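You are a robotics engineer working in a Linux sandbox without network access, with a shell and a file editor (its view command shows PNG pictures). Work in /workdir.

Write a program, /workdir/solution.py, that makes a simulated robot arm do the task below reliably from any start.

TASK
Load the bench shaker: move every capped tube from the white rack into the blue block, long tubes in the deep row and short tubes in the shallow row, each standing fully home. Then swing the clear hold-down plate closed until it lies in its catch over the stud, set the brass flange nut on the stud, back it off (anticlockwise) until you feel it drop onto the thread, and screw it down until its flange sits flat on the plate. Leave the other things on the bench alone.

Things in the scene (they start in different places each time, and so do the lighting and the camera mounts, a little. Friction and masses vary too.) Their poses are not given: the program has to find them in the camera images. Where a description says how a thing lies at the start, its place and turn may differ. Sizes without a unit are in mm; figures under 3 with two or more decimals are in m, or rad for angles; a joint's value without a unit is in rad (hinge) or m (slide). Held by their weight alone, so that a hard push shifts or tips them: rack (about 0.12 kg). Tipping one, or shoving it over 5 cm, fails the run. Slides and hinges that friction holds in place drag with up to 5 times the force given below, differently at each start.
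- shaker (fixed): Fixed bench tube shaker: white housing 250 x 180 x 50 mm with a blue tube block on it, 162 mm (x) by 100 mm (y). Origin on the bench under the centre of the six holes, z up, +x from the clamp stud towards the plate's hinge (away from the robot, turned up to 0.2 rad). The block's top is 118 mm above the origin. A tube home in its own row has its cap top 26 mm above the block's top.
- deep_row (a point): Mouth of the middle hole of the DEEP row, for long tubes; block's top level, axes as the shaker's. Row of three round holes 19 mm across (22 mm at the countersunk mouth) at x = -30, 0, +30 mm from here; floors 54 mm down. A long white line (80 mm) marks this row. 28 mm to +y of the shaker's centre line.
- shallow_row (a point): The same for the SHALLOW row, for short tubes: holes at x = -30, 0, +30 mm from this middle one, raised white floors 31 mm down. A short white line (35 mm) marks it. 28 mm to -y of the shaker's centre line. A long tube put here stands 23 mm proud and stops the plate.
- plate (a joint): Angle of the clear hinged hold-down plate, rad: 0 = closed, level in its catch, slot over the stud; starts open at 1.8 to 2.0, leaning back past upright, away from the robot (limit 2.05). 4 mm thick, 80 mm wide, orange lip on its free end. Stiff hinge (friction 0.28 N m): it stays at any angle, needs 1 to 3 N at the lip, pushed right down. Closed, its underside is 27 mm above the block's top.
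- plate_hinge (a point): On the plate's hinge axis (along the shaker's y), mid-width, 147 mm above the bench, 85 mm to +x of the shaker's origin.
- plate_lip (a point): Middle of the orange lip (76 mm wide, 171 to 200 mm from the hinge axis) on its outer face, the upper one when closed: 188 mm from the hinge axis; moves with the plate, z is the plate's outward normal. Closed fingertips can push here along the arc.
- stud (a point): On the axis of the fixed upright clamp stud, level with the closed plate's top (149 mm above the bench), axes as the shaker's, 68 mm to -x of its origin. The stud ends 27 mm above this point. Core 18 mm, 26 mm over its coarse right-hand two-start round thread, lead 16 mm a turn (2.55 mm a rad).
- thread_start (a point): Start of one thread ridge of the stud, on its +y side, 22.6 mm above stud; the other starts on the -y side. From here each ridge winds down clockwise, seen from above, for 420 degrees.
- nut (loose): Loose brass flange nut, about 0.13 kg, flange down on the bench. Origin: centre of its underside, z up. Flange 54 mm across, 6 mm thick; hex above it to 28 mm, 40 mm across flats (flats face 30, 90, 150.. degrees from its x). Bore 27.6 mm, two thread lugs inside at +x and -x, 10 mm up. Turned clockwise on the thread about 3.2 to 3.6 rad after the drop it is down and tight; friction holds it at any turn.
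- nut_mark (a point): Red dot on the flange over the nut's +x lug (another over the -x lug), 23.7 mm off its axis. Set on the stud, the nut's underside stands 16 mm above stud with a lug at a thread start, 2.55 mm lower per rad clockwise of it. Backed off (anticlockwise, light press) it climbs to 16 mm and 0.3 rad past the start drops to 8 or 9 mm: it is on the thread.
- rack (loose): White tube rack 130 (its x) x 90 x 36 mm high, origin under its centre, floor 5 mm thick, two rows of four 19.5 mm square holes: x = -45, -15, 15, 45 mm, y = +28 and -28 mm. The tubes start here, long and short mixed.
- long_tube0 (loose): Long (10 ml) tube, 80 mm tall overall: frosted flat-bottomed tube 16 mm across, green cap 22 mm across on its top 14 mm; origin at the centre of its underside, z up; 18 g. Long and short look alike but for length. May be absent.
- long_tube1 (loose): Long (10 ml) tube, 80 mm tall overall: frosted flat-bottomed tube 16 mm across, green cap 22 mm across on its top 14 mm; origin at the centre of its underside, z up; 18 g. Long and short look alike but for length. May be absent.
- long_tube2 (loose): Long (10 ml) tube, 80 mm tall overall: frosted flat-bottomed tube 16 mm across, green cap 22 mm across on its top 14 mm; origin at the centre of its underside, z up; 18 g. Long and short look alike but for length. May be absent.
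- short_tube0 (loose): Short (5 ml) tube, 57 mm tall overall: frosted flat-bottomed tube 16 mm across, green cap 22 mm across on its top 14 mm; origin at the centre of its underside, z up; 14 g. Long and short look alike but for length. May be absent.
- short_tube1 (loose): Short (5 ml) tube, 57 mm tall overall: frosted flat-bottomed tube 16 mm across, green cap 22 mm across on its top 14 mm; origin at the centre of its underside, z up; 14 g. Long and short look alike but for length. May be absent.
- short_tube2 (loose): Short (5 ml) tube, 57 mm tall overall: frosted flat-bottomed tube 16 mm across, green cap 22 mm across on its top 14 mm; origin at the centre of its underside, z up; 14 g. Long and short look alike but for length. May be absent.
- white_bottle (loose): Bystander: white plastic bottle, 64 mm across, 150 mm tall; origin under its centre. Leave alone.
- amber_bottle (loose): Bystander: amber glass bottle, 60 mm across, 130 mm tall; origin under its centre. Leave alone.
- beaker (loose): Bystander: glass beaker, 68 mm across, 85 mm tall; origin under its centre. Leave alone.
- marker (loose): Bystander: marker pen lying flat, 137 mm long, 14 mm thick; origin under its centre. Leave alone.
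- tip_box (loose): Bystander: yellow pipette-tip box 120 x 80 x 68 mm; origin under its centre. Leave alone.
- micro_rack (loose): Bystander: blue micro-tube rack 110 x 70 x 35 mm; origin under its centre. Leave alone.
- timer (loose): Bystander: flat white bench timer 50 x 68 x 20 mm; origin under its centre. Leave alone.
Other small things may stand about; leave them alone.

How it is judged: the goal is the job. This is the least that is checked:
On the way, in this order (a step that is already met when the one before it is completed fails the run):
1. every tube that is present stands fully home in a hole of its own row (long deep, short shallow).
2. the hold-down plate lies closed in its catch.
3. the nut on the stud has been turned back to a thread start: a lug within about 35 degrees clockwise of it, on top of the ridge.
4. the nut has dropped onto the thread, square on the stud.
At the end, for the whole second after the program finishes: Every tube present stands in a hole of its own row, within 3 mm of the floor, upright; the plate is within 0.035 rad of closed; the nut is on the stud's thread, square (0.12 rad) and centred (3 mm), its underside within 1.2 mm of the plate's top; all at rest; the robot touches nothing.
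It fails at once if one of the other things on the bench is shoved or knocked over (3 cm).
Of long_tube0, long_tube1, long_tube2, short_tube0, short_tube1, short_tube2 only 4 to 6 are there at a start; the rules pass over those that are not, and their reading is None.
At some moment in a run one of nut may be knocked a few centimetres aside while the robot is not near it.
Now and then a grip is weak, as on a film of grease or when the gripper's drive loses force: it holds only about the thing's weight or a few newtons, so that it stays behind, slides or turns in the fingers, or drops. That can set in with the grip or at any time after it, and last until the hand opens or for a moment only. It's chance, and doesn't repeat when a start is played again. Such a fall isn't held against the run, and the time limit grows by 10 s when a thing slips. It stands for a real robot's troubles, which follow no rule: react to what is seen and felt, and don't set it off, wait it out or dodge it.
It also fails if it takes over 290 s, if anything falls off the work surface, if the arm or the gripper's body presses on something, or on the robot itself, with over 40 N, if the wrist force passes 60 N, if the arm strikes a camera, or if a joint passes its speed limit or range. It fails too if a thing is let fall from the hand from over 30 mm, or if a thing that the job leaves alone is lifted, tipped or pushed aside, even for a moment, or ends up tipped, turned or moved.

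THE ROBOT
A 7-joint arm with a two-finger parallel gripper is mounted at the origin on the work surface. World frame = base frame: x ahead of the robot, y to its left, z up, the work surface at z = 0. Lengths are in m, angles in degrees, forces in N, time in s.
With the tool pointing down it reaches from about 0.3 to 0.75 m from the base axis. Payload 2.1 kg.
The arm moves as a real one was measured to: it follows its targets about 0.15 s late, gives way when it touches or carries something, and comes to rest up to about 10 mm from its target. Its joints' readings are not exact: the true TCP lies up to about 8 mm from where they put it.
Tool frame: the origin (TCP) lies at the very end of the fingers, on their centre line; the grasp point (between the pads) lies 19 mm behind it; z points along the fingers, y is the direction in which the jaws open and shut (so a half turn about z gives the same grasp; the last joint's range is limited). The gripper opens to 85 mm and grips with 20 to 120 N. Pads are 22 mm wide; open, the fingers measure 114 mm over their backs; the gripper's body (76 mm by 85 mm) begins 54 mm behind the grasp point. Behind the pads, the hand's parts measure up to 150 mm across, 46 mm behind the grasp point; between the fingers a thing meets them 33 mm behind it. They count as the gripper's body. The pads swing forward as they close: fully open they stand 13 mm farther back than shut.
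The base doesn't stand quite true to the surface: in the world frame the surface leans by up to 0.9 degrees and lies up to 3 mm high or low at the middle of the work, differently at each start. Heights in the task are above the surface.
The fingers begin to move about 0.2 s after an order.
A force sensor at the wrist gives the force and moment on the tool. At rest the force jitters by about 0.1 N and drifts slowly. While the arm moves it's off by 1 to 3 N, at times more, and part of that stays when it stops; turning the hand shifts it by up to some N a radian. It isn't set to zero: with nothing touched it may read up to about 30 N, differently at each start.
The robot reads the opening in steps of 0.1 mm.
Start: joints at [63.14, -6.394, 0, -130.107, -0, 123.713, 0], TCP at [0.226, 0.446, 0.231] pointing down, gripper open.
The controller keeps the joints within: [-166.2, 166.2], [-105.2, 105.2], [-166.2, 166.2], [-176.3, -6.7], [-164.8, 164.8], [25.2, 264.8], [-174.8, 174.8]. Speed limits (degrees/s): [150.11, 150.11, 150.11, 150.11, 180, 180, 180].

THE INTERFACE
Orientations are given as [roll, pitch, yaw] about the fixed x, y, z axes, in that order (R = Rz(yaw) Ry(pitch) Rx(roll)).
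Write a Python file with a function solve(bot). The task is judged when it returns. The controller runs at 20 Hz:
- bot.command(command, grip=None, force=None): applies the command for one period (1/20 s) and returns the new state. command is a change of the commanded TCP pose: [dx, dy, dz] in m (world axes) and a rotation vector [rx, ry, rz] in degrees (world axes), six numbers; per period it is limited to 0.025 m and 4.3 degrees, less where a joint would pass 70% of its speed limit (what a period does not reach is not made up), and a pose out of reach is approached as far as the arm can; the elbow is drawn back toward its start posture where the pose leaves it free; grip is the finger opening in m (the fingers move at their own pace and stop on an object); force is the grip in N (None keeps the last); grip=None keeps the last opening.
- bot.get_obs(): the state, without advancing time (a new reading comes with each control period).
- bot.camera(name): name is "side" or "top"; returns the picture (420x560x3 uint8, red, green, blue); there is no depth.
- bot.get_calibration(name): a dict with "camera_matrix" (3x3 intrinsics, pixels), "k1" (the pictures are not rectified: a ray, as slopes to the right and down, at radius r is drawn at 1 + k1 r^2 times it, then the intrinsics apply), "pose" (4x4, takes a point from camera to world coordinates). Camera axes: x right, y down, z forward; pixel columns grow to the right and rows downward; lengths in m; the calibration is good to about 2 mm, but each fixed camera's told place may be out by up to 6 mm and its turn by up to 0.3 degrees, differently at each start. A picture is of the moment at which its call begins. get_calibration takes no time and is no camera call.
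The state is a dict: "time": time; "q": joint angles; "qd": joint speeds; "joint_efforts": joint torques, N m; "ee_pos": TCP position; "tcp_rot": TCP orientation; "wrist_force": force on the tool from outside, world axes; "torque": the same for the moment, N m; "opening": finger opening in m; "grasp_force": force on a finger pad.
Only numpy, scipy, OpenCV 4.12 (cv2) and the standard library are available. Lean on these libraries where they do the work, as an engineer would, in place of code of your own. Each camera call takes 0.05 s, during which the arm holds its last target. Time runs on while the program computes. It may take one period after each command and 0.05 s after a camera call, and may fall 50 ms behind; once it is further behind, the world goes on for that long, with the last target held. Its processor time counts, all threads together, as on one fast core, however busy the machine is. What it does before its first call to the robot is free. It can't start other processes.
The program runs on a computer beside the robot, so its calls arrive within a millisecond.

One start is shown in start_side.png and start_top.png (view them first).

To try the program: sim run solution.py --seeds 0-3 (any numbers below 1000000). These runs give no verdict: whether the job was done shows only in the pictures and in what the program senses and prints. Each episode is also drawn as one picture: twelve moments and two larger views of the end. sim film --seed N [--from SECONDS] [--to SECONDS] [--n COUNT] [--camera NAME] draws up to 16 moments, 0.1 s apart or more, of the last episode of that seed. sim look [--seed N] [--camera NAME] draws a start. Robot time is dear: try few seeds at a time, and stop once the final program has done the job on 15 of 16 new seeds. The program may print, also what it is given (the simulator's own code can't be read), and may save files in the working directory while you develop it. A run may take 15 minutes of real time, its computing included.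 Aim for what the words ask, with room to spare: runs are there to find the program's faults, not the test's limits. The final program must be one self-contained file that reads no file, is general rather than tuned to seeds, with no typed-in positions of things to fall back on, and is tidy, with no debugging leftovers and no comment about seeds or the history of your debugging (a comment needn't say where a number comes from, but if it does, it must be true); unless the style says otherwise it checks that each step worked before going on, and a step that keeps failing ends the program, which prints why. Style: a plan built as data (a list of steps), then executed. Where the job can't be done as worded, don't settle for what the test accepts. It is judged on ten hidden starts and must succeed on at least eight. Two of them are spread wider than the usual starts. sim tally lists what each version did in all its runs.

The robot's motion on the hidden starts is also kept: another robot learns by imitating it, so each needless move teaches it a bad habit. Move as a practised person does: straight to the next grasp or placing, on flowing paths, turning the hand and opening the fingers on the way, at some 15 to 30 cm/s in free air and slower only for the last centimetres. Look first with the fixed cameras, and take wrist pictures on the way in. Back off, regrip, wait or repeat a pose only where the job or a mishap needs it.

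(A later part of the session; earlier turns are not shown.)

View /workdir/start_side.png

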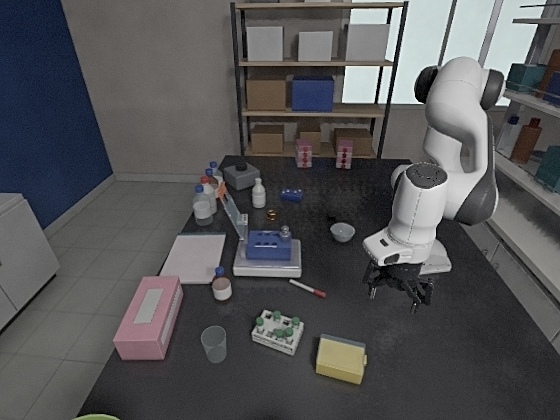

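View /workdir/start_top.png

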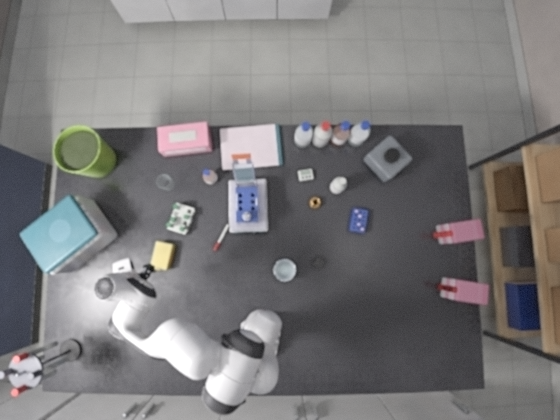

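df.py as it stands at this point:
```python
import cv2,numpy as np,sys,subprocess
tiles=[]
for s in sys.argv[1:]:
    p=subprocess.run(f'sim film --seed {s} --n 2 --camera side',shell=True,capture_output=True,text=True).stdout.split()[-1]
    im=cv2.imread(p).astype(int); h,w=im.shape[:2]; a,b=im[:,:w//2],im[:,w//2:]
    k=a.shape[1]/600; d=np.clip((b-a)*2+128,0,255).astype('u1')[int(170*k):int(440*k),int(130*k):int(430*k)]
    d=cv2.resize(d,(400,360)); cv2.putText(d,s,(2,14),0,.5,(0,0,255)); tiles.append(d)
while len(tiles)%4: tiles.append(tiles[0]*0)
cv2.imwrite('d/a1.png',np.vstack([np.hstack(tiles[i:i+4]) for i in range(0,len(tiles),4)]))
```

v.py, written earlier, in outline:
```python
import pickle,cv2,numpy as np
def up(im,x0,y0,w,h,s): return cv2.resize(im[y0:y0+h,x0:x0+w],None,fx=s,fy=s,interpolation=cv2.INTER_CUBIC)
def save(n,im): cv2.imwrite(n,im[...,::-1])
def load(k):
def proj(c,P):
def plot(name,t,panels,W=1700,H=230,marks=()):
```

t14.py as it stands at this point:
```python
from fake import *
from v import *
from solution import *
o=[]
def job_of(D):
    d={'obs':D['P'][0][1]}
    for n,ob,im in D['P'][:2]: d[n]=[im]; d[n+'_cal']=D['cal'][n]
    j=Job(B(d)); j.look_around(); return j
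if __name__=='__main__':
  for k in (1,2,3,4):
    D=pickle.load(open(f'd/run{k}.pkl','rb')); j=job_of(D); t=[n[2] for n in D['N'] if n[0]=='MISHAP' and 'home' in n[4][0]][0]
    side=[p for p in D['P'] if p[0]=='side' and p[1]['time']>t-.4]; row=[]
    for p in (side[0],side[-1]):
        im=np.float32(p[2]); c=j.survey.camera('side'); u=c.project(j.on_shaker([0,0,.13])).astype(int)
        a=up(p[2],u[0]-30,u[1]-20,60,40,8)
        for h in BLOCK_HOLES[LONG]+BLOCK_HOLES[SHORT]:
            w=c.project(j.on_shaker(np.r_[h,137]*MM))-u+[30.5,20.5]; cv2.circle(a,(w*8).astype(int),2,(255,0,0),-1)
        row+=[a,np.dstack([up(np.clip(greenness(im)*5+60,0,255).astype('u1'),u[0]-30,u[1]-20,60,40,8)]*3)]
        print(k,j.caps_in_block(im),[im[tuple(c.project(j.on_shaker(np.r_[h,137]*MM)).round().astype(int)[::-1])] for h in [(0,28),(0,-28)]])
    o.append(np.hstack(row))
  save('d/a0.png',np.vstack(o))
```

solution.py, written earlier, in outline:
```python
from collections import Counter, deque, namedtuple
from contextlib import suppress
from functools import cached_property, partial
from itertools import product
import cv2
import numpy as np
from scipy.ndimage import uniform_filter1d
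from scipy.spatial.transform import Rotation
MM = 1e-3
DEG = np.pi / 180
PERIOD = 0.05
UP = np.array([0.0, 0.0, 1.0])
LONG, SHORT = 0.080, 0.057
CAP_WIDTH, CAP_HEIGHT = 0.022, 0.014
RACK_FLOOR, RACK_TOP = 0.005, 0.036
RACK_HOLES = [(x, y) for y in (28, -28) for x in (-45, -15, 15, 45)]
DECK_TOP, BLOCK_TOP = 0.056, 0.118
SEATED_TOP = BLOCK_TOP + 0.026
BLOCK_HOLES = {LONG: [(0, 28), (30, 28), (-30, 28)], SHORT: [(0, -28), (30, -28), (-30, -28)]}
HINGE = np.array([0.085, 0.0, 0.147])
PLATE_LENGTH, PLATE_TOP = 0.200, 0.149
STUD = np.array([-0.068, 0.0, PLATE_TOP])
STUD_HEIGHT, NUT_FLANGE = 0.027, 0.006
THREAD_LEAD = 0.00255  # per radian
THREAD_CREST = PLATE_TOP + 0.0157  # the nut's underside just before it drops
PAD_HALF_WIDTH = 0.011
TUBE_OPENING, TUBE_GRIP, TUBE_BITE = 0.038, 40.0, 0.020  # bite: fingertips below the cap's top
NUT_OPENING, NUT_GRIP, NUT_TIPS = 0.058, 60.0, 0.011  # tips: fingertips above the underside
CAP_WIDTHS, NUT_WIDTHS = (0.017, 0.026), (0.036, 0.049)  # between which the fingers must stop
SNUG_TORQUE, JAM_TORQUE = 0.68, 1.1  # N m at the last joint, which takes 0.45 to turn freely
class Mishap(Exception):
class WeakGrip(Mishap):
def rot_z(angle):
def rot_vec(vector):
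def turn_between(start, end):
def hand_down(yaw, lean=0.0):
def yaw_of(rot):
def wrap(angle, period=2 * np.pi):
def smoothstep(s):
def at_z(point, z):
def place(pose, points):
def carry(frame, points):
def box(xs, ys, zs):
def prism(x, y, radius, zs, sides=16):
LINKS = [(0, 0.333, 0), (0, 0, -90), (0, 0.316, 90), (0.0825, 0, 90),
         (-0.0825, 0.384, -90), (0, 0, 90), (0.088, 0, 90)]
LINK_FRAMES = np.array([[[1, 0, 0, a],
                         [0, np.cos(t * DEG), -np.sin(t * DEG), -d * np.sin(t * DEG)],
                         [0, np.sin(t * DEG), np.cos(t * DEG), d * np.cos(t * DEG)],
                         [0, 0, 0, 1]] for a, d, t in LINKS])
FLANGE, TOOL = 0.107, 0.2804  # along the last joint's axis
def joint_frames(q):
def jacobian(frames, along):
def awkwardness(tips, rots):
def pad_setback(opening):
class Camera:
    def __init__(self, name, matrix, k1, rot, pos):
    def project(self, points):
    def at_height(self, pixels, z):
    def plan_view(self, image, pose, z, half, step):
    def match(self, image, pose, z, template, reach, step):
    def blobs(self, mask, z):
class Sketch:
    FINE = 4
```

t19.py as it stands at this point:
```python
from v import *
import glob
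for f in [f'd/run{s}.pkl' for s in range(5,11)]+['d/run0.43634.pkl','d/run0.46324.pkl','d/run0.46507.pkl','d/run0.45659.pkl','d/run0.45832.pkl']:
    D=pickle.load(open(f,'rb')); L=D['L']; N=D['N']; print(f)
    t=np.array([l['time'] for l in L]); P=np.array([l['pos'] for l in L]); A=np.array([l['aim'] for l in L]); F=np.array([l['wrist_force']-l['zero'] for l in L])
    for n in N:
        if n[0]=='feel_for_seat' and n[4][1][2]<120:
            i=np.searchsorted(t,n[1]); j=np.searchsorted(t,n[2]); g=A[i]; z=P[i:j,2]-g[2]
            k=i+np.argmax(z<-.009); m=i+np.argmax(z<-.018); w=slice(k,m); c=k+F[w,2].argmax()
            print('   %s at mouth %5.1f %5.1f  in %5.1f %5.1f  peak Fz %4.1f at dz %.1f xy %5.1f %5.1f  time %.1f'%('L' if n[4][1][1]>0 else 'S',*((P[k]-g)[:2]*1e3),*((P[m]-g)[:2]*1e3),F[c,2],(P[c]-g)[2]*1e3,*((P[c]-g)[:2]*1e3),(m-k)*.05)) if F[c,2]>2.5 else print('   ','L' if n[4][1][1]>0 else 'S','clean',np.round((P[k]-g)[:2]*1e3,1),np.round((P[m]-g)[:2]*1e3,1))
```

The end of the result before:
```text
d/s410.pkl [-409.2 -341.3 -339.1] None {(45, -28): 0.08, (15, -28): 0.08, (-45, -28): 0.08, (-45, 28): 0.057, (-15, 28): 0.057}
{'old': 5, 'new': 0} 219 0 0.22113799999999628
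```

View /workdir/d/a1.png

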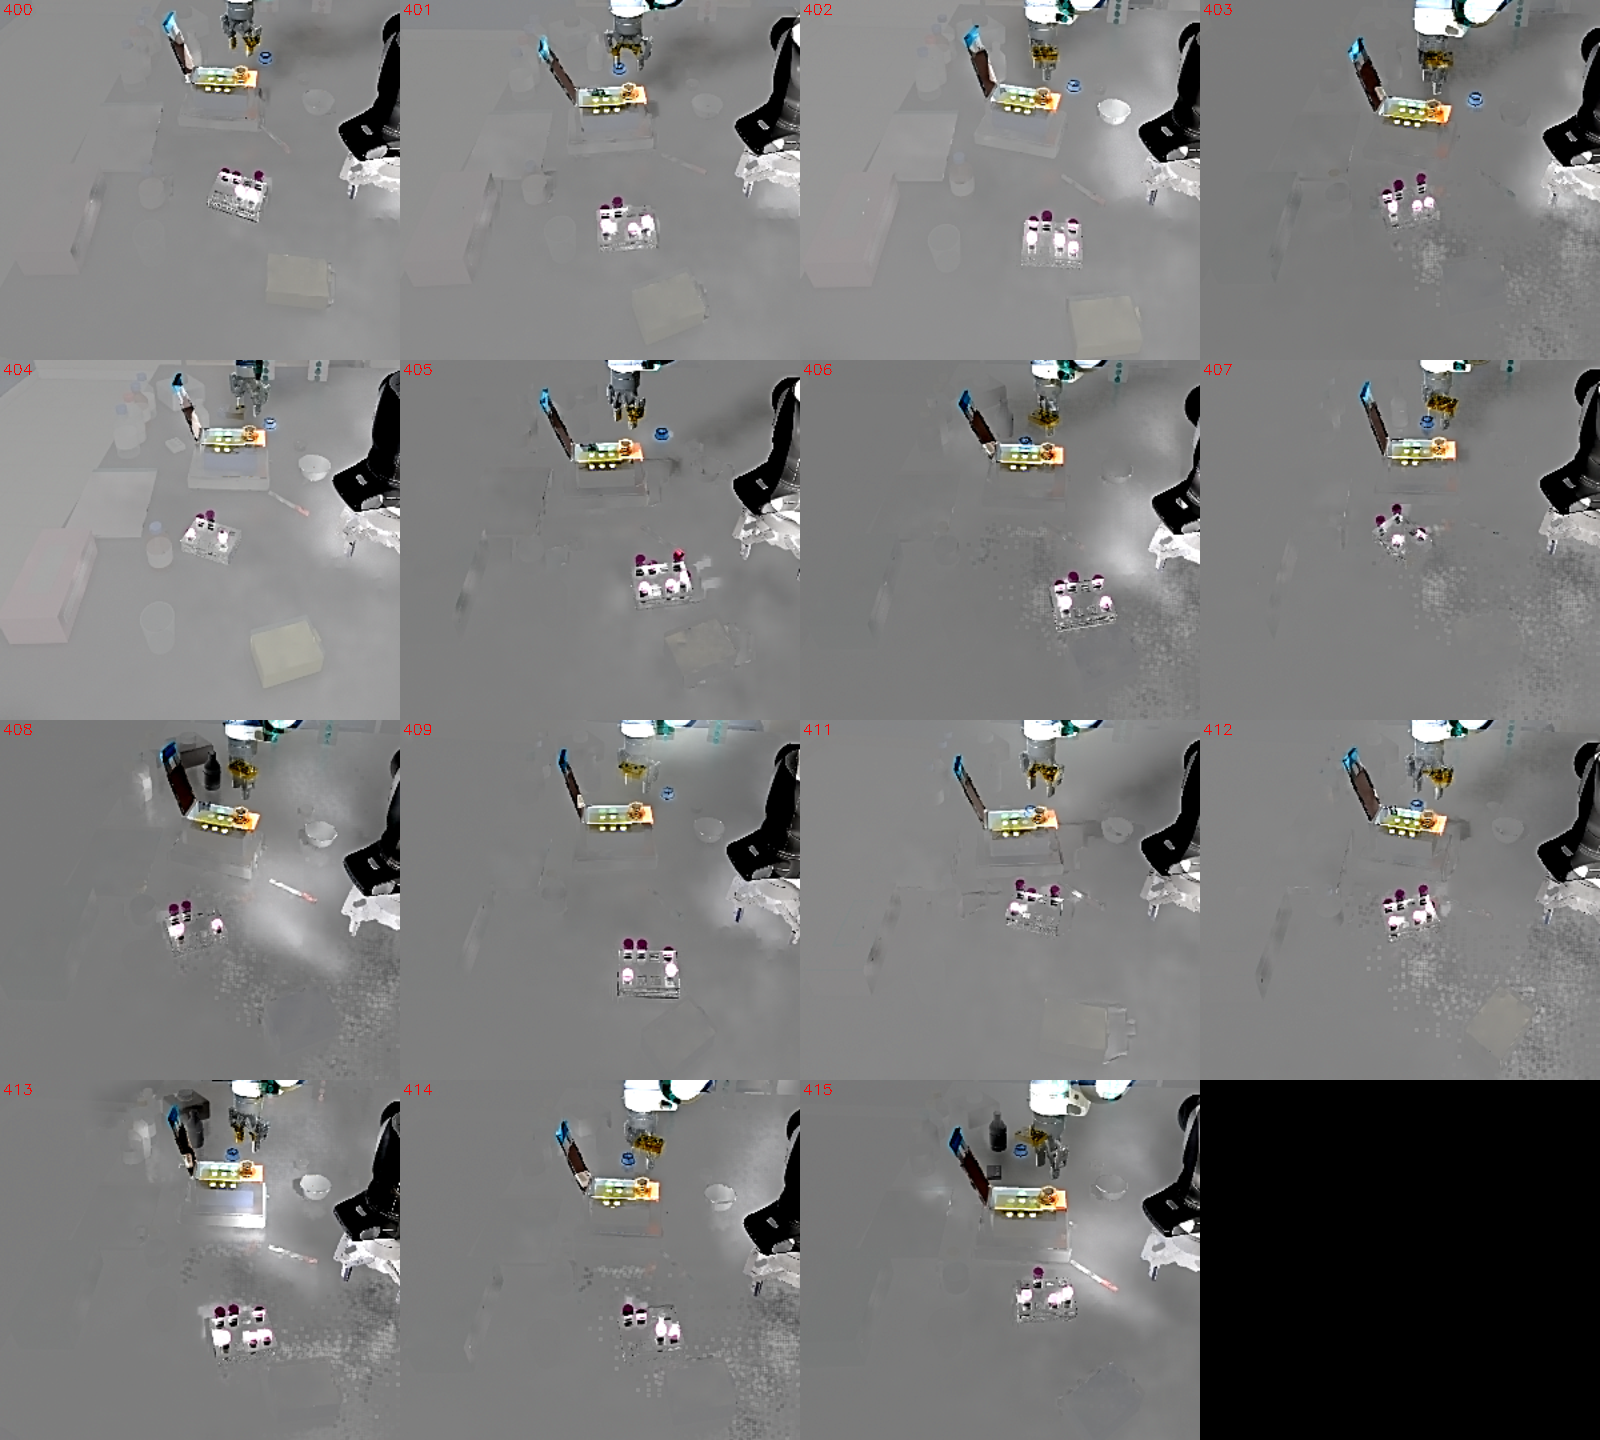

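```bash
cd /workdir && cat > df.py <<'E'
import cv2,numpy as np,sys,subprocess
tiles=[]
for s in sys.argv[1:]:
    p=subprocess.run(f'sim film --seed {s} --n 2 --camera top',shell=True,capture_output=True,text=True).stdout.split()[-1]
    im=cv2.imread(p).astype(int); h,w=im.shape[:2]; a,b=im[:,:w//2],im[:,w//2:]
    k=a.shape[1]/600; d=np.clip((b-a)*3+128,0,255).astype('u1')[int(150*k):int(330*k),int(170*k):int(430*k)]
    d=cv2.resize(d,(520,360),interpolation=cv2.INTER_CUBIC); cv2.putText(d,s,(2,14),0,.5,(0,0,255)); tiles.append(d)
while len(tiles)%3: tiles.append(tiles[0]*0)
cv2.imwrite('d/a1.png',np.vstack([np.hstack(tiles[i:i+3]) for i in range(0,len(tiles),3)]))
E
python3 df.py 400 401 402 403 404 405 406 407 408 409 411 412 413 414 415
python3 - <<'E'
from v import *
for f in ['d/run0.43634.pkl','d/run0.46324.pkl','d/run0.46507.pkl','d/run0.45659.pkl','d/run0.45832.pkl']+[f'd/run{s}.pkl' for s in range(5,11)]:
    D=pickle.load(open(f,'rb')); r=np.array([n[4][1] for n in D['N'] if n[0]=='see_rack']); print(f,(r-r[0]).round(1).tolist())
E
```

View /workdir/d/a1.png

```text
d/run0.43634.pkl [[0.0, 0.0, 0.0], [0.4, -0.2, 1.6], [0.0, -0.9, 1.2], [0.5, -0.4, 0.5]]
d/run0.46324.pkl [[0.0, 0.0, 0.0], [-0.1, 0.5, 0.6], [-0.1, -0.7, 2.0], [-0.2, -0.4, 6.3]]
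d/run0.46507.pkl [[0.0, 0.0, 0.0], [-0.2, 0.8, 0.7], [-0.7, 1.6, -0.3], [-0.9, 1.9, 4.0], [-1.1, 1.7, 3.1], [-1.5, 3.3, 3.4]]
d/run0.45659.pkl [[0.0, 0.0, 0.0], [0.0, -0.7, 0.8], [-0.5, 0.0, 1.4], [-0.2, 0.0, 1.9]]
d/run0.45832.pkl [[0.0, 0.0, 0.0], [0.0, -0.8, 1.9], [0.3, -0.5, -1.9], [0.2, -0.3, 1.8], [-0.1, 0.3, 2.3], [0.2, 1.0, 1.5]]
d/run5.pkl [[0.0, 0.0, 0.0], [0.2, -0.4, -3.3], [0.2, 0.2, -5.8], [1.3, 1.1, -16.1]]
d/run6.pkl [[0.0, 0.0, 0.0], [-0.2, 0.2, 5.3], [-0.5, -1.0, 3.1], [-0.8, 0.1, 4.0], [-0.5, 0.3, 9.7], [-1.1, 0.0, 10.8]]
d/run7.pkl [[0.0, 0.0, 0.0], [0.1, -0.4, 1.3], [0.1, -0.4, -1.5], [-0.4, 0.4, -1.3], [0.3, 0.5, -2.0]]
d/run8.pkl [[0.0, 0.0, 0.0], [0.1, 0.1, 1.4], [-0.1, 0.7, -0.6], [-0.8, 1.1, 1.8], [-0.6, 0.7, 1.3]]
d/run9.pkl [[0.0, 0.0, 0.0], [0.0, 0.3, -1.1], [-0.8, -0.2, -5.7], [-1.0, 0.3, -4.0], [-1.0, -0.5, -6.5], [-0.5, 1.7, -7.4]]
d/run10.pkl [[0.0, 0.0, 0.0], [-0.5, -0.2, -5.1], [0.2, 0.8, -6.6], [0.1, 1.0, -6.0]]
```

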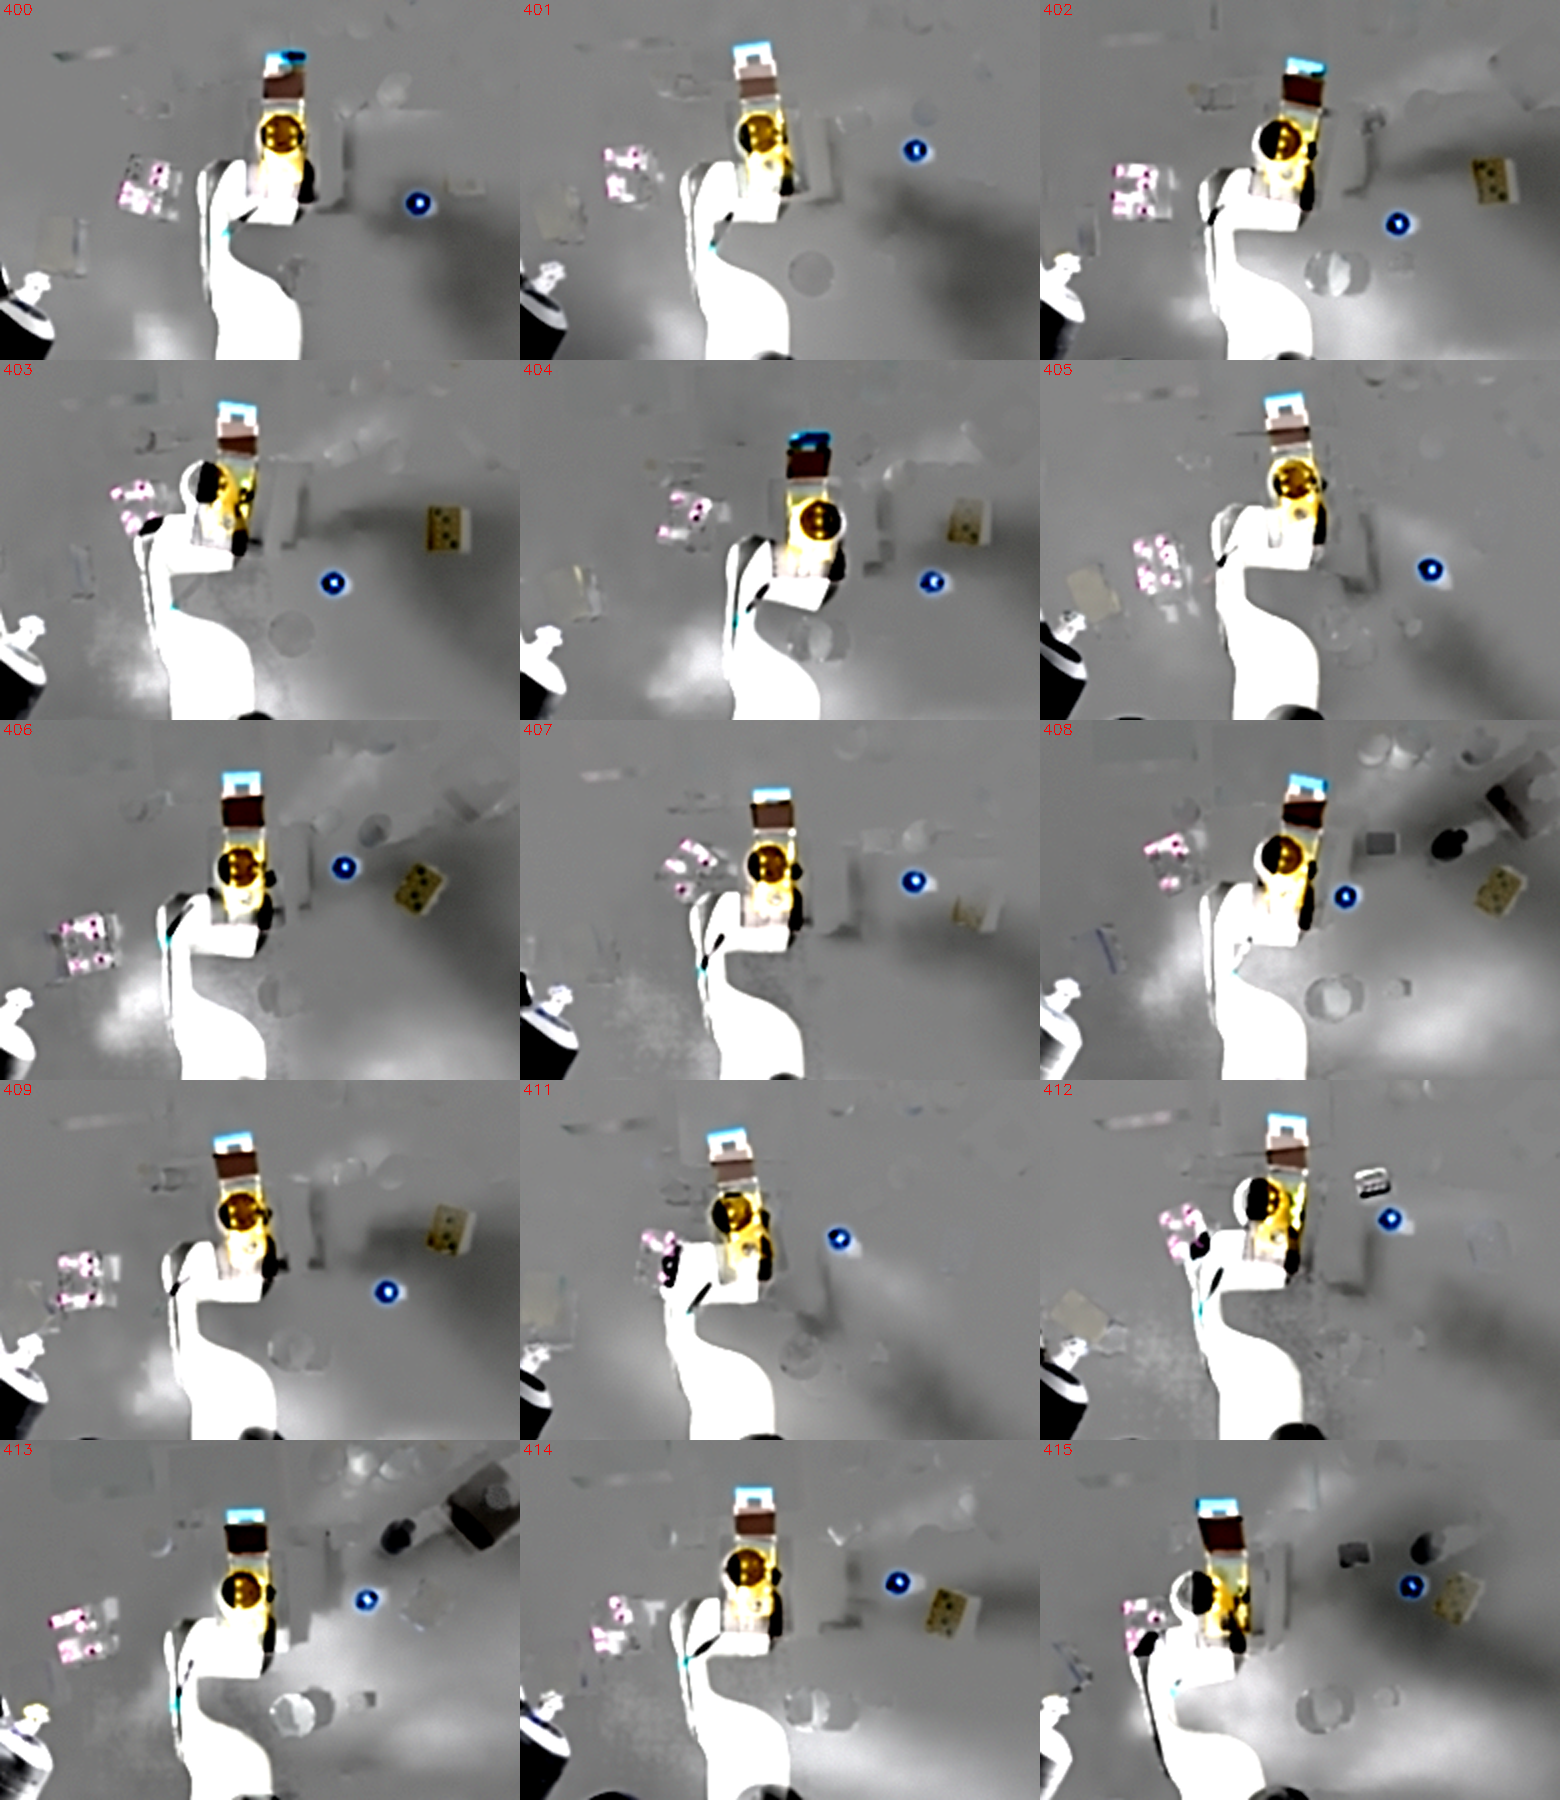

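```bash
cd /workdir && cat > tm.py <<'E'
import cv2,numpy as np,sys,subprocess
seed,cam,cx,cy=sys.argv[1],sys.argv[2],int(sys.argv[3]),int(sys.argv[4]); rows=[]
for a,b in zip(sys.argv[5::2],sys.argv[6::2]):
    p=subprocess.run(f'sim film --seed {seed} --from {a} --to {b} --n 4 --camera {cam}',shell=True,capture_output=True,text=True).stdout.split()[-1]
    im=cv2.imread(p); row=[]
    for k,(y,x) in enumerate((y,x) for y in (0,450) for x in (0,600)):
        t=cv2.resize(im[y+cy-30:y+cy+30,x+cx-32:x+cx+32],None,fx=6,fy=6,interpolation=cv2.INTER_CUBIC)
        cv2.putText(t,'%.1f'%(float(a)+(float(b)-float(a))*k/3),(2,14),0,.5,(0,255,255)); cv2.line(t,(0,110),(384,110),(0,0,255)); row.append(t)
    rows.append(np.hstack(row))
cv2.imwrite('d/a0.png',np.vstack(rows))
E
python3 tm.py 412 top 342 212 0 45 50 56 57 66
```

View /workdir/d/a0.png

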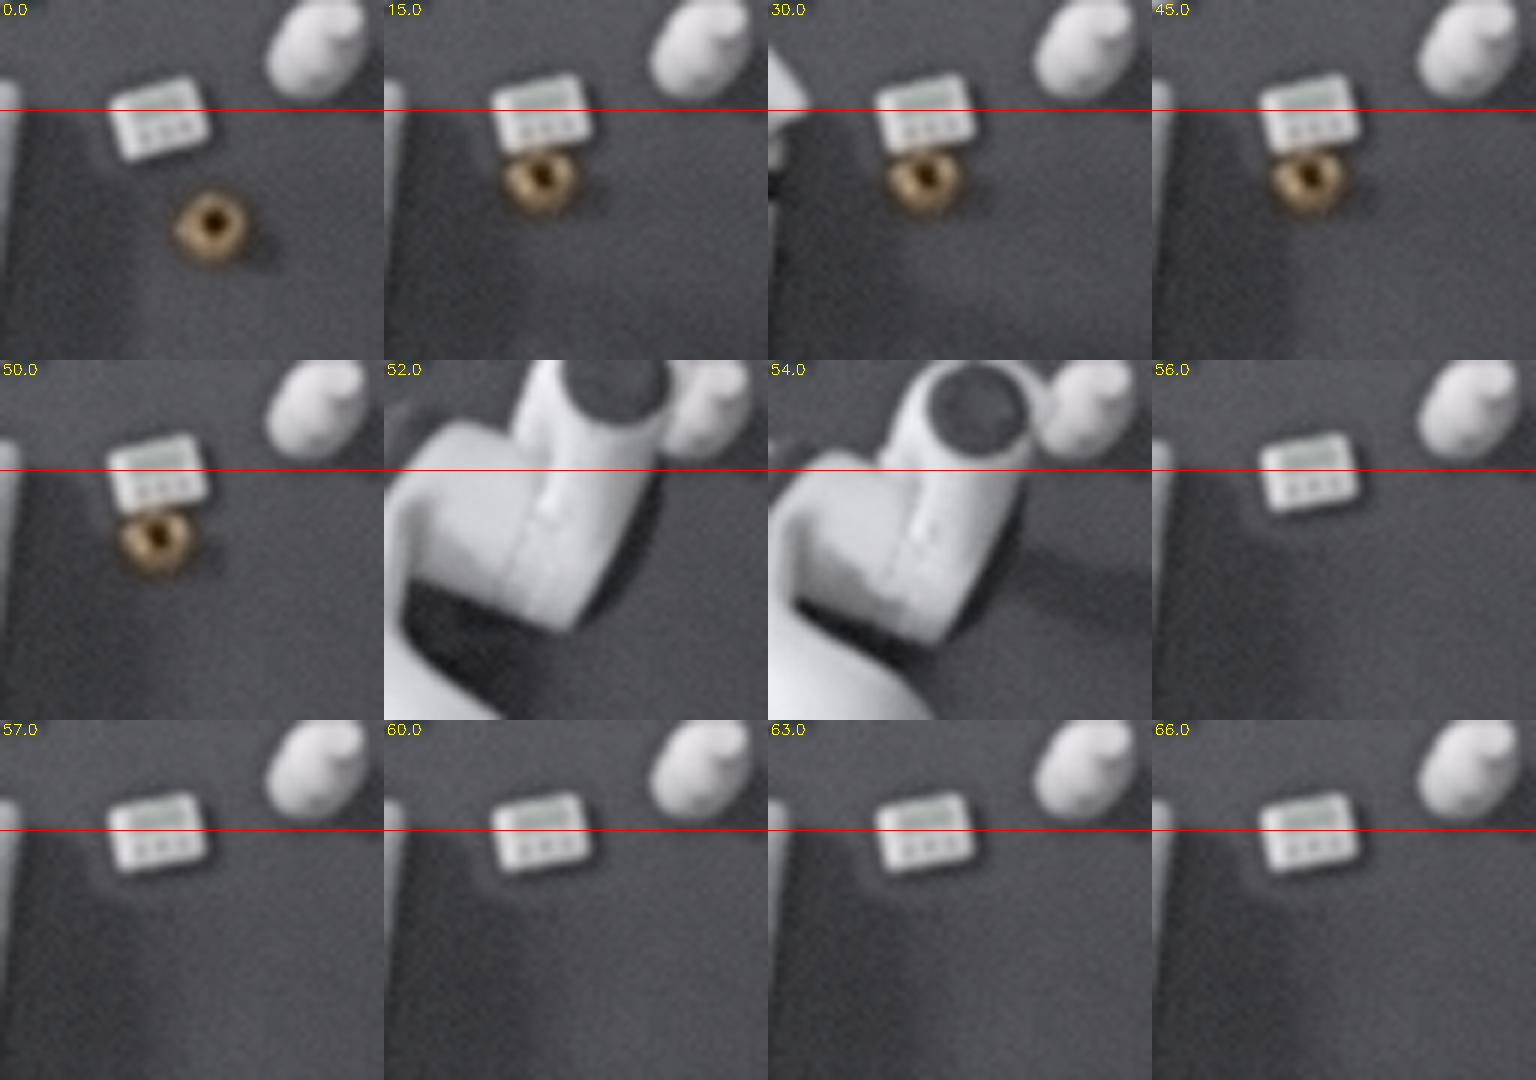

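```bash
cd /workdir && python3 -m pyflakes solution.py; awk 'length>120' solution.py; md5sum solution.py; sim run solution.py --seeds 410,500-504 | grep -v -E "printed:|drawn"
```

```text
14e7d58da63fc249497cda91f6456252  solution.py
seed 410: ran (66.04 s, 0.09 s of it while the program computed)
  peaks (forces smoothed over 0.04 s; joint_speed as a share of its limit): {'wrist_N': 14.16, 'joint_speed': 0.42}
    move short tube 2: the grip is weak
    The shaker is loaded and clamped.
seed 500: ran (65.67 s, 0.12 s of it while the program computed)
  peaks (forces smoothed over 0.04 s; joint_speed as a share of its limit): {'wrist_N': 15.79, 'joint_speed': 0.42}
    The shaker is loaded and clamped.
seed 501: ran (60.7 s, 0.1 s of it while the program computed)
  peaks (forces smoothed over 0.04 s; joint_speed as a share of its limit): {'wrist_N': 13.56, 'joint_speed': 0.55}
    move short tube 1: the grip is weak
    The shaker is loaded and clamped.
seed 502: ran (82.09 s, 0.09 s of it while the program computed)
  peaks (forces smoothed over 0.04 s; joint_speed as a share of its limit): {'wrist_N': 15.22, 'joint_speed': 0.42}
    The shaker is loaded and clamped.
seed 503: ran (78.31 s, 0.11 s of it while the program computed)
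  peaks (forces smoothed over 0.04 s; joint_speed as a share of its limit): {'wrist_N': 15.16, 'joint_speed': 0.43}
    The shaker is loaded and clamped.
seed 504: ran (66.51 s, 0.11 s of it while the program computed)
  peaks (forces smoothed over 0.04 s; joint_speed as a share of its limit): {'wrist_N': 14.75, 'joint_speed': 0.42}
    The shaker is loaded and clamped.
6 run
```

```bash
cd /workdir && md5sum solution.py; sim tally | tail -2; sim run solution.py --seeds 505-510 | grep -v -E "printed:|drawn"
```

```text
14e7d58da63fc249497cda91f6456252  solution.py
version 31, solution.py: 16 runs, on seeds 400-415; peak wrist force 15 N, highest fall 1 mm, largest shift of a thing to be left alone 5 mm
version 32, solution.py as it stands: 6 runs, on seeds 410,500-504; peak wrist force 16 N, highest fall 1 mm, largest shift of a thing to be left alone 3 mm
seed 505: ran (51.79 s, 0.09 s of it while the program computed)
  peaks (forces smoothed over 0.04 s; joint_speed as a share of its limit): {'wrist_N': 14.86, 'joint_speed': 0.42}
    The shaker is loaded and clamped.
seed 506: ran (68.04 s, 0.09 s of it while the program computed)
  peaks (forces smoothed over 0.04 s; joint_speed as a share of its limit): {'wrist_N': 14.25, 'joint_speed': 0.42}
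    The shaker is loaded and clamped.
seed 507: stopped at 50.45 s: the arm or the gripper's body pressed on something with over 40 N (gripper body on plate_c3) (50.45 s, 0.09 s of it while the program computed)
  peaks (forces smoothed over 0.04 s; joint_speed as a share of its limit): {'wrist_N': 42.73, 'joint_speed': 0.57}
    set the nut on the stud: the fingers closed to 30 mm
    set the nut on the stud: the hand met something hard
seed 508: ran (53.83 s, 0.12 s of it while the program computed)
  peaks (forces smoothed over 0.04 s; joint_speed as a share of its limit): {'wrist_N': 13.43, 'joint_speed': 0.42}
    move short tube 2: the grip is weak
    The shaker is loaded and clamped.
seed 509: ran (62.54 s, 0.14 s of it while the program computed)
  peaks (forces smoothed over 0.04 s; joint_speed as a share of its limit): {'wrist_N': 14.46, 'joint_speed': 0.42}
    The shaker is loaded and clamped.
seed 510: ran (59.77 s, 0.17 s of it while the program computed)
  peaks (forces smoothed over 0.04 s; joint_speed as a share of its limit): {'wrist_N': 14.04, 'joint_speed': 0.42}
    The shaker is loaded and clamped.
6 run
```

```bash
cd /workdir && p=$(sim film --seed 507 --from 34 --to 50.4 --n 16 --camera top | tail -1 | awk '{print $NF}'); cp $p d/a1.png; sim film --seed 507 --from 37 --to 50.4 --n 4 --camera side | tail -1; cp $(ls -t pics/part* | head -1) d/a2.png
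```

View /workdir/d/a1.png

View /workdir/d/a2.png

```text
picture: /workdir/pics/part_44_507.png
```

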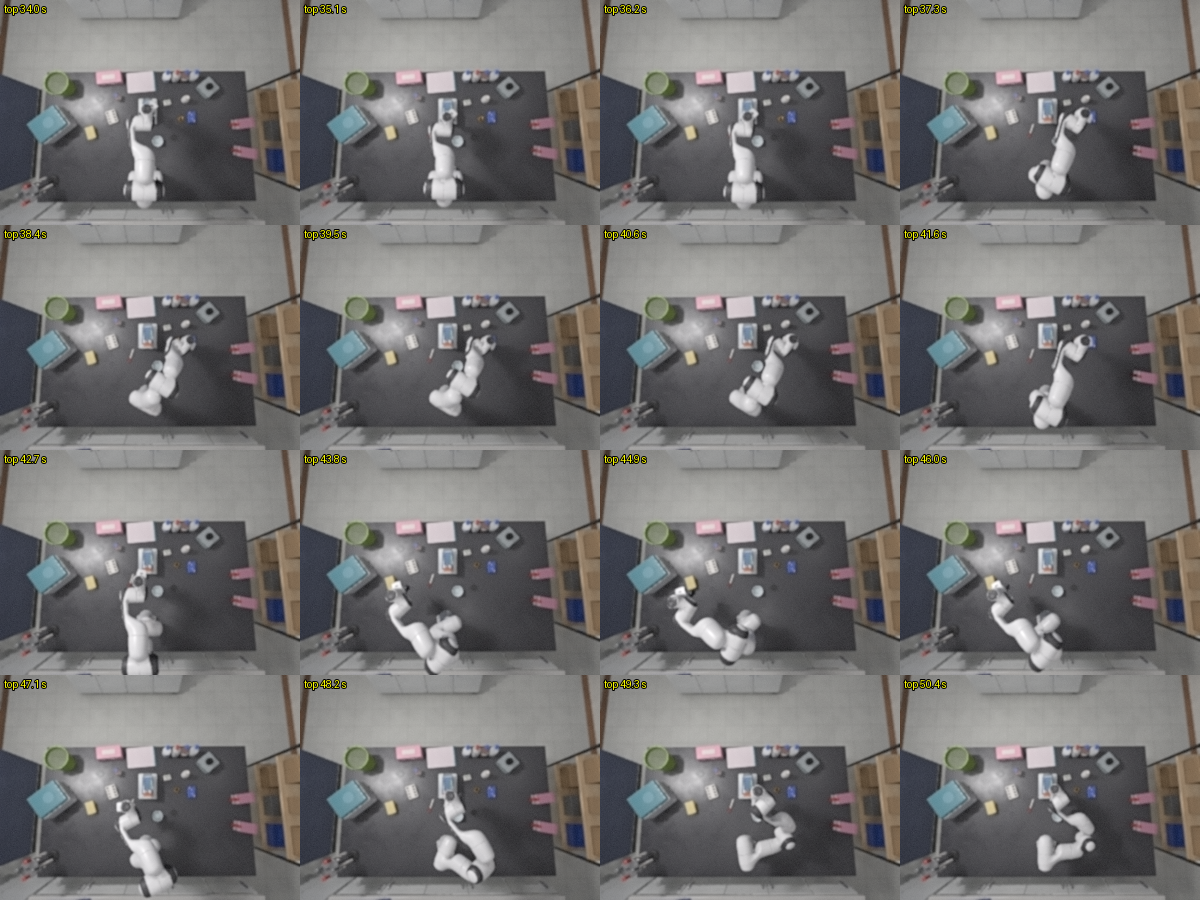

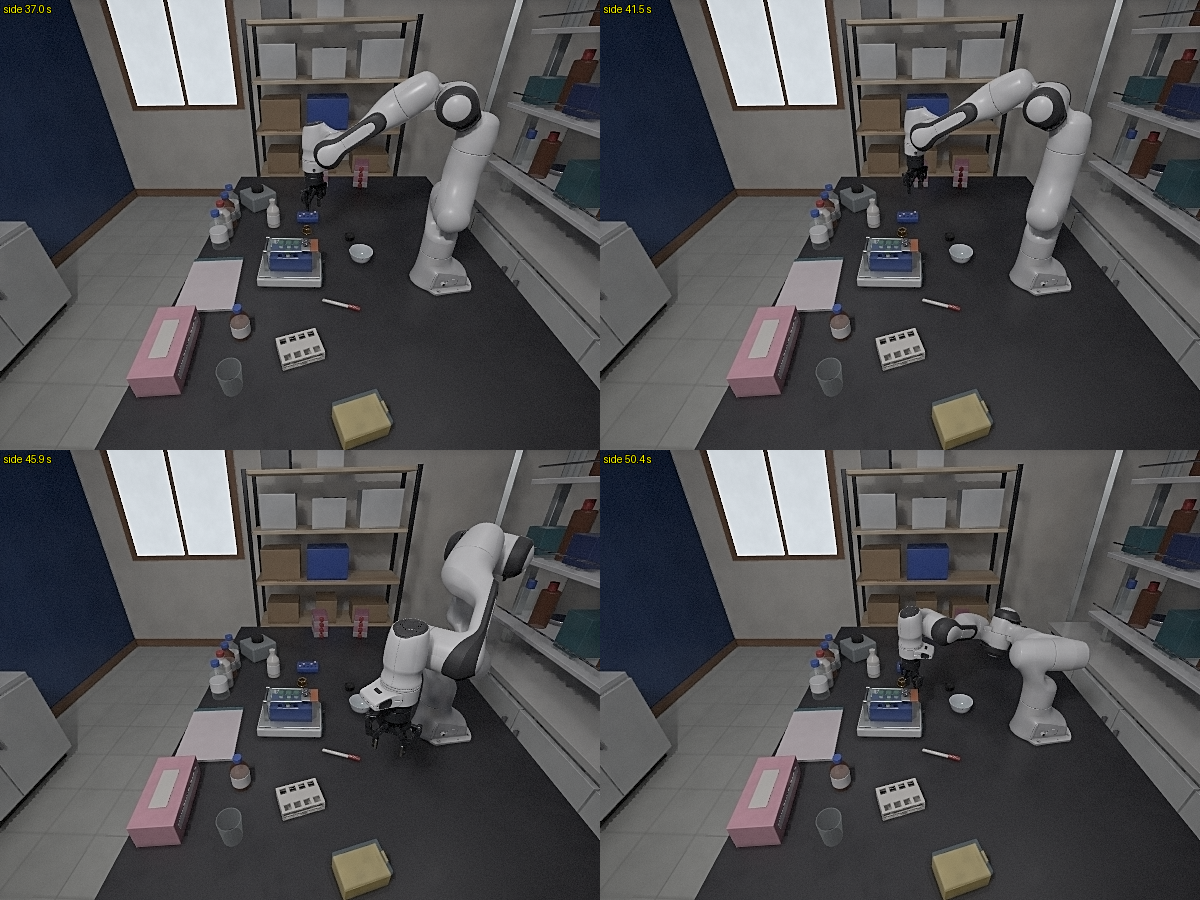

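```bash
cd /workdir && (cat solution.py; echo "TAG='dim'"; cat hook.py; cat <<'E'
def _stop(self): raise SystemExit
Job.find_nut_again=_stop
Job.set_nut=_stop
E
cat rec.py) > e10.py; sim run e10.py --seeds 507 | grep -E "seed|saved|t="; python3 - <<'E'
from t14 import *
import glob
D=pickle.load(open(glob.glob('d/dim*.pkl')[0],'rb')); j=job_of(D); cam=j.survey.camera('top'); print(j.nut_underside())
x, y = np.meshgrid(*[np.arange(-13, 14) * 3.0] * 2)
ring = cv2.GaussianBlur(np.float32((np.hypot(x, y) < 26) & (np.hypot(x, y) > 10)), (0, 0), 1.3)
u=cam.project(j.nut_underside()).astype(int); T=[]
ps=[p for p in D['P'] if p[0]=='top']
for n,o,im in ps[::3][:-3]+ps[-9:]:
    red, green, blue = cv2.split(np.float32(im))
    brass = (red - blue > 22) & (green - blue > 11) & (red - green > 4) & (red - green < 1.6 * (green - blue))
    print(round(o['time'],1),[(np.round(c[:2],3).tolist(),round(a*1e6),round(cam.match(red-.5*blue,at_z(c,0),.015,ring,3,3*MM)[0],2)) for c,a,_ in cam.blobs(brass,.015) if c[1]<-.1])
    a=up(im,u[0]-30,u[1]-25,60,50,5); cv2.putText(a,'%.1f'%o['time'],(2,14),0,.5,(255,255,0)); T.append(a)
while len(T)%5: T.append(T[0]*0)
save('d/a0.png',np.vstack([np.hstack(T[i:i+5]) for i in range(0,len(T),5)]))
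E
```

View /workdir/d/a0.png

```bash
cd /workdir && cat > ctl.py <<'E'
# kinematic stand-in for the controller, fitted to my own recordings
import numpy as np, pickle
from solution import *
Q0=np.radians([63.14,-6.394,0,-130.107,0,123.713,0]); V=np.radians([150.11]*4+[180]*3)*.7*.05
LO=np.radians([-166.2,-105.2,-166.2,-176.3,-164.8,25.2,-174.8]); HI=np.radians([166.2,105.2,166.2,-6.7,164.8,264.8,174.8])
def fk(q):
    f=joint_frames(q)[6]; return f[:3,3]+TOOL*f[:3,2],f[:3,:3]
def advance(q,c,k,W=np.ones(7)):
    p,r=fk(q); p=p+c[:3]; r=rot_vec(np.radians(c[3:]))@r; n=q.copy()
    for it in range(3):
        J=jacobian(joint_frames(n),TOOL); P=(W[:,None]*J.T)@np.linalg.inv((J*W)@J.T+1e-5*np.eye(6)); a,b=fk(n)
        n=n+P@np.r_[p-a,turn_between(b,r)]
        if it==0: n=n+k*(np.eye(7)-P@J)@(Q0-n)
    d=n-q; return np.clip(q+d*min(1,1/np.max(np.abs(d)/V+1e-12)),LO,HI)
if __name__=='__main__':
    for f in ('d/run5.pkl','d/run0.45832.pkl','d/drop8.pkl','d/nut8.pkl','d/drop9.pkl'):
        L=pickle.load(open(f,'rb'))['L']; R=np.array([l['q'] for l in L]); out=[]
        for k in (.008,.012,.016,.02,.025,.035):
            q=Q0.copy(); Q=[]
            for l in L: q=advance(q,l['c'],k); Q.append(q)
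            out.append(round(float(np.abs(np.degrees(Q)[:-3,2]-R[3:,2]).mean()),1))
        print(f,out,'max q3',np.abs(R[:,2]).max().round())
E
python3 ctl.py
```

```text
seed 507: ran (41.09 s, 0.14 s of it while the program computed)
      t=39.79 set the nut on the stud: the fingers closed to 30 mm
    saved d/dim0.4618.pkl
seed 507 drawn, picture: /workdir/pics/film_169_507.png
[ 0.47297329 -0.34525086  0.        ]
0.1 [([0.471, -0.345], 2409, 0.94)]
4.6 [([0.47, -0.346], 2292, 0.96)]
12.1 [([0.469, -0.346], 2058, 0.95)]
19.5 [([0.47, -0.347], 2104, 0.95)]
24.0 [([0.471, -0.345], 2409, 0.94)]
27.3 [([0.471, -0.346], 2362, 0.96)]
31.2 [([0.471, -0.345], 2409, 0.94)]
35.5 [([0.471, -0.345], 2409, 0.94)]
36.3 [([0.471, -0.345], 2409, 0.94)]
36.6 [([0.471, -0.346], 2432, 0.94)]
37.6 []
37.9 []
38.2 []
```

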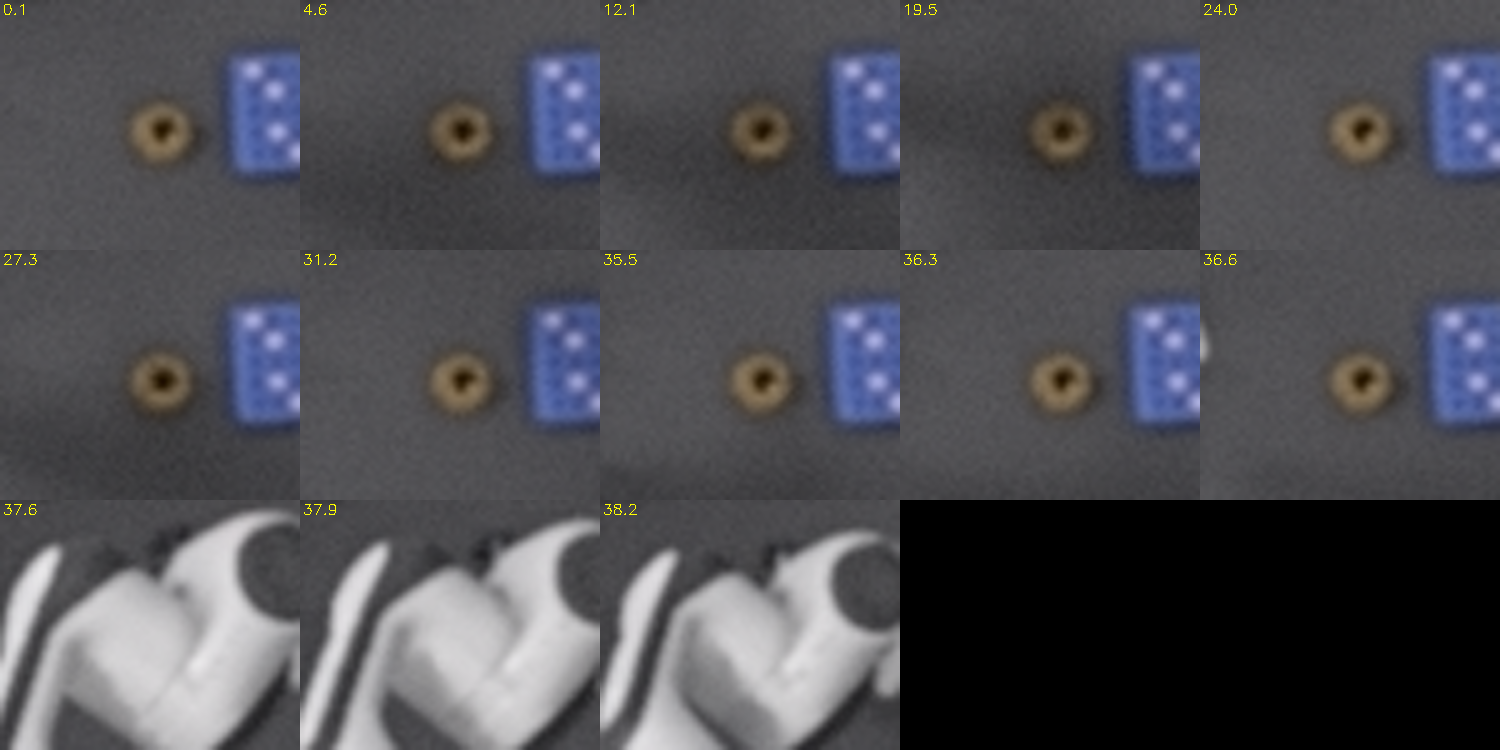

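```text
d/run5.pkl [26.1, 25.7, 25.6, 25.5, 25.5, 25.4] max q3 17.0
d/run0.45832.pkl [23.7, 23.3, 23.1, 23.0, 23.0, 22.9] max q3 18.0
d/drop8.pkl [19.5, 20.8, 21.4, 21.7, 16.4, 14.1] max q3 112.0
d/nut8.pkl [24.1, 23.6, 23.4, 23.2, 23.1, 23.0] max q3 22.0
d/drop9.pkl [14.6, 13.8, 13.5, 13.3, 13.1, 13.0] max q3 26.0
```

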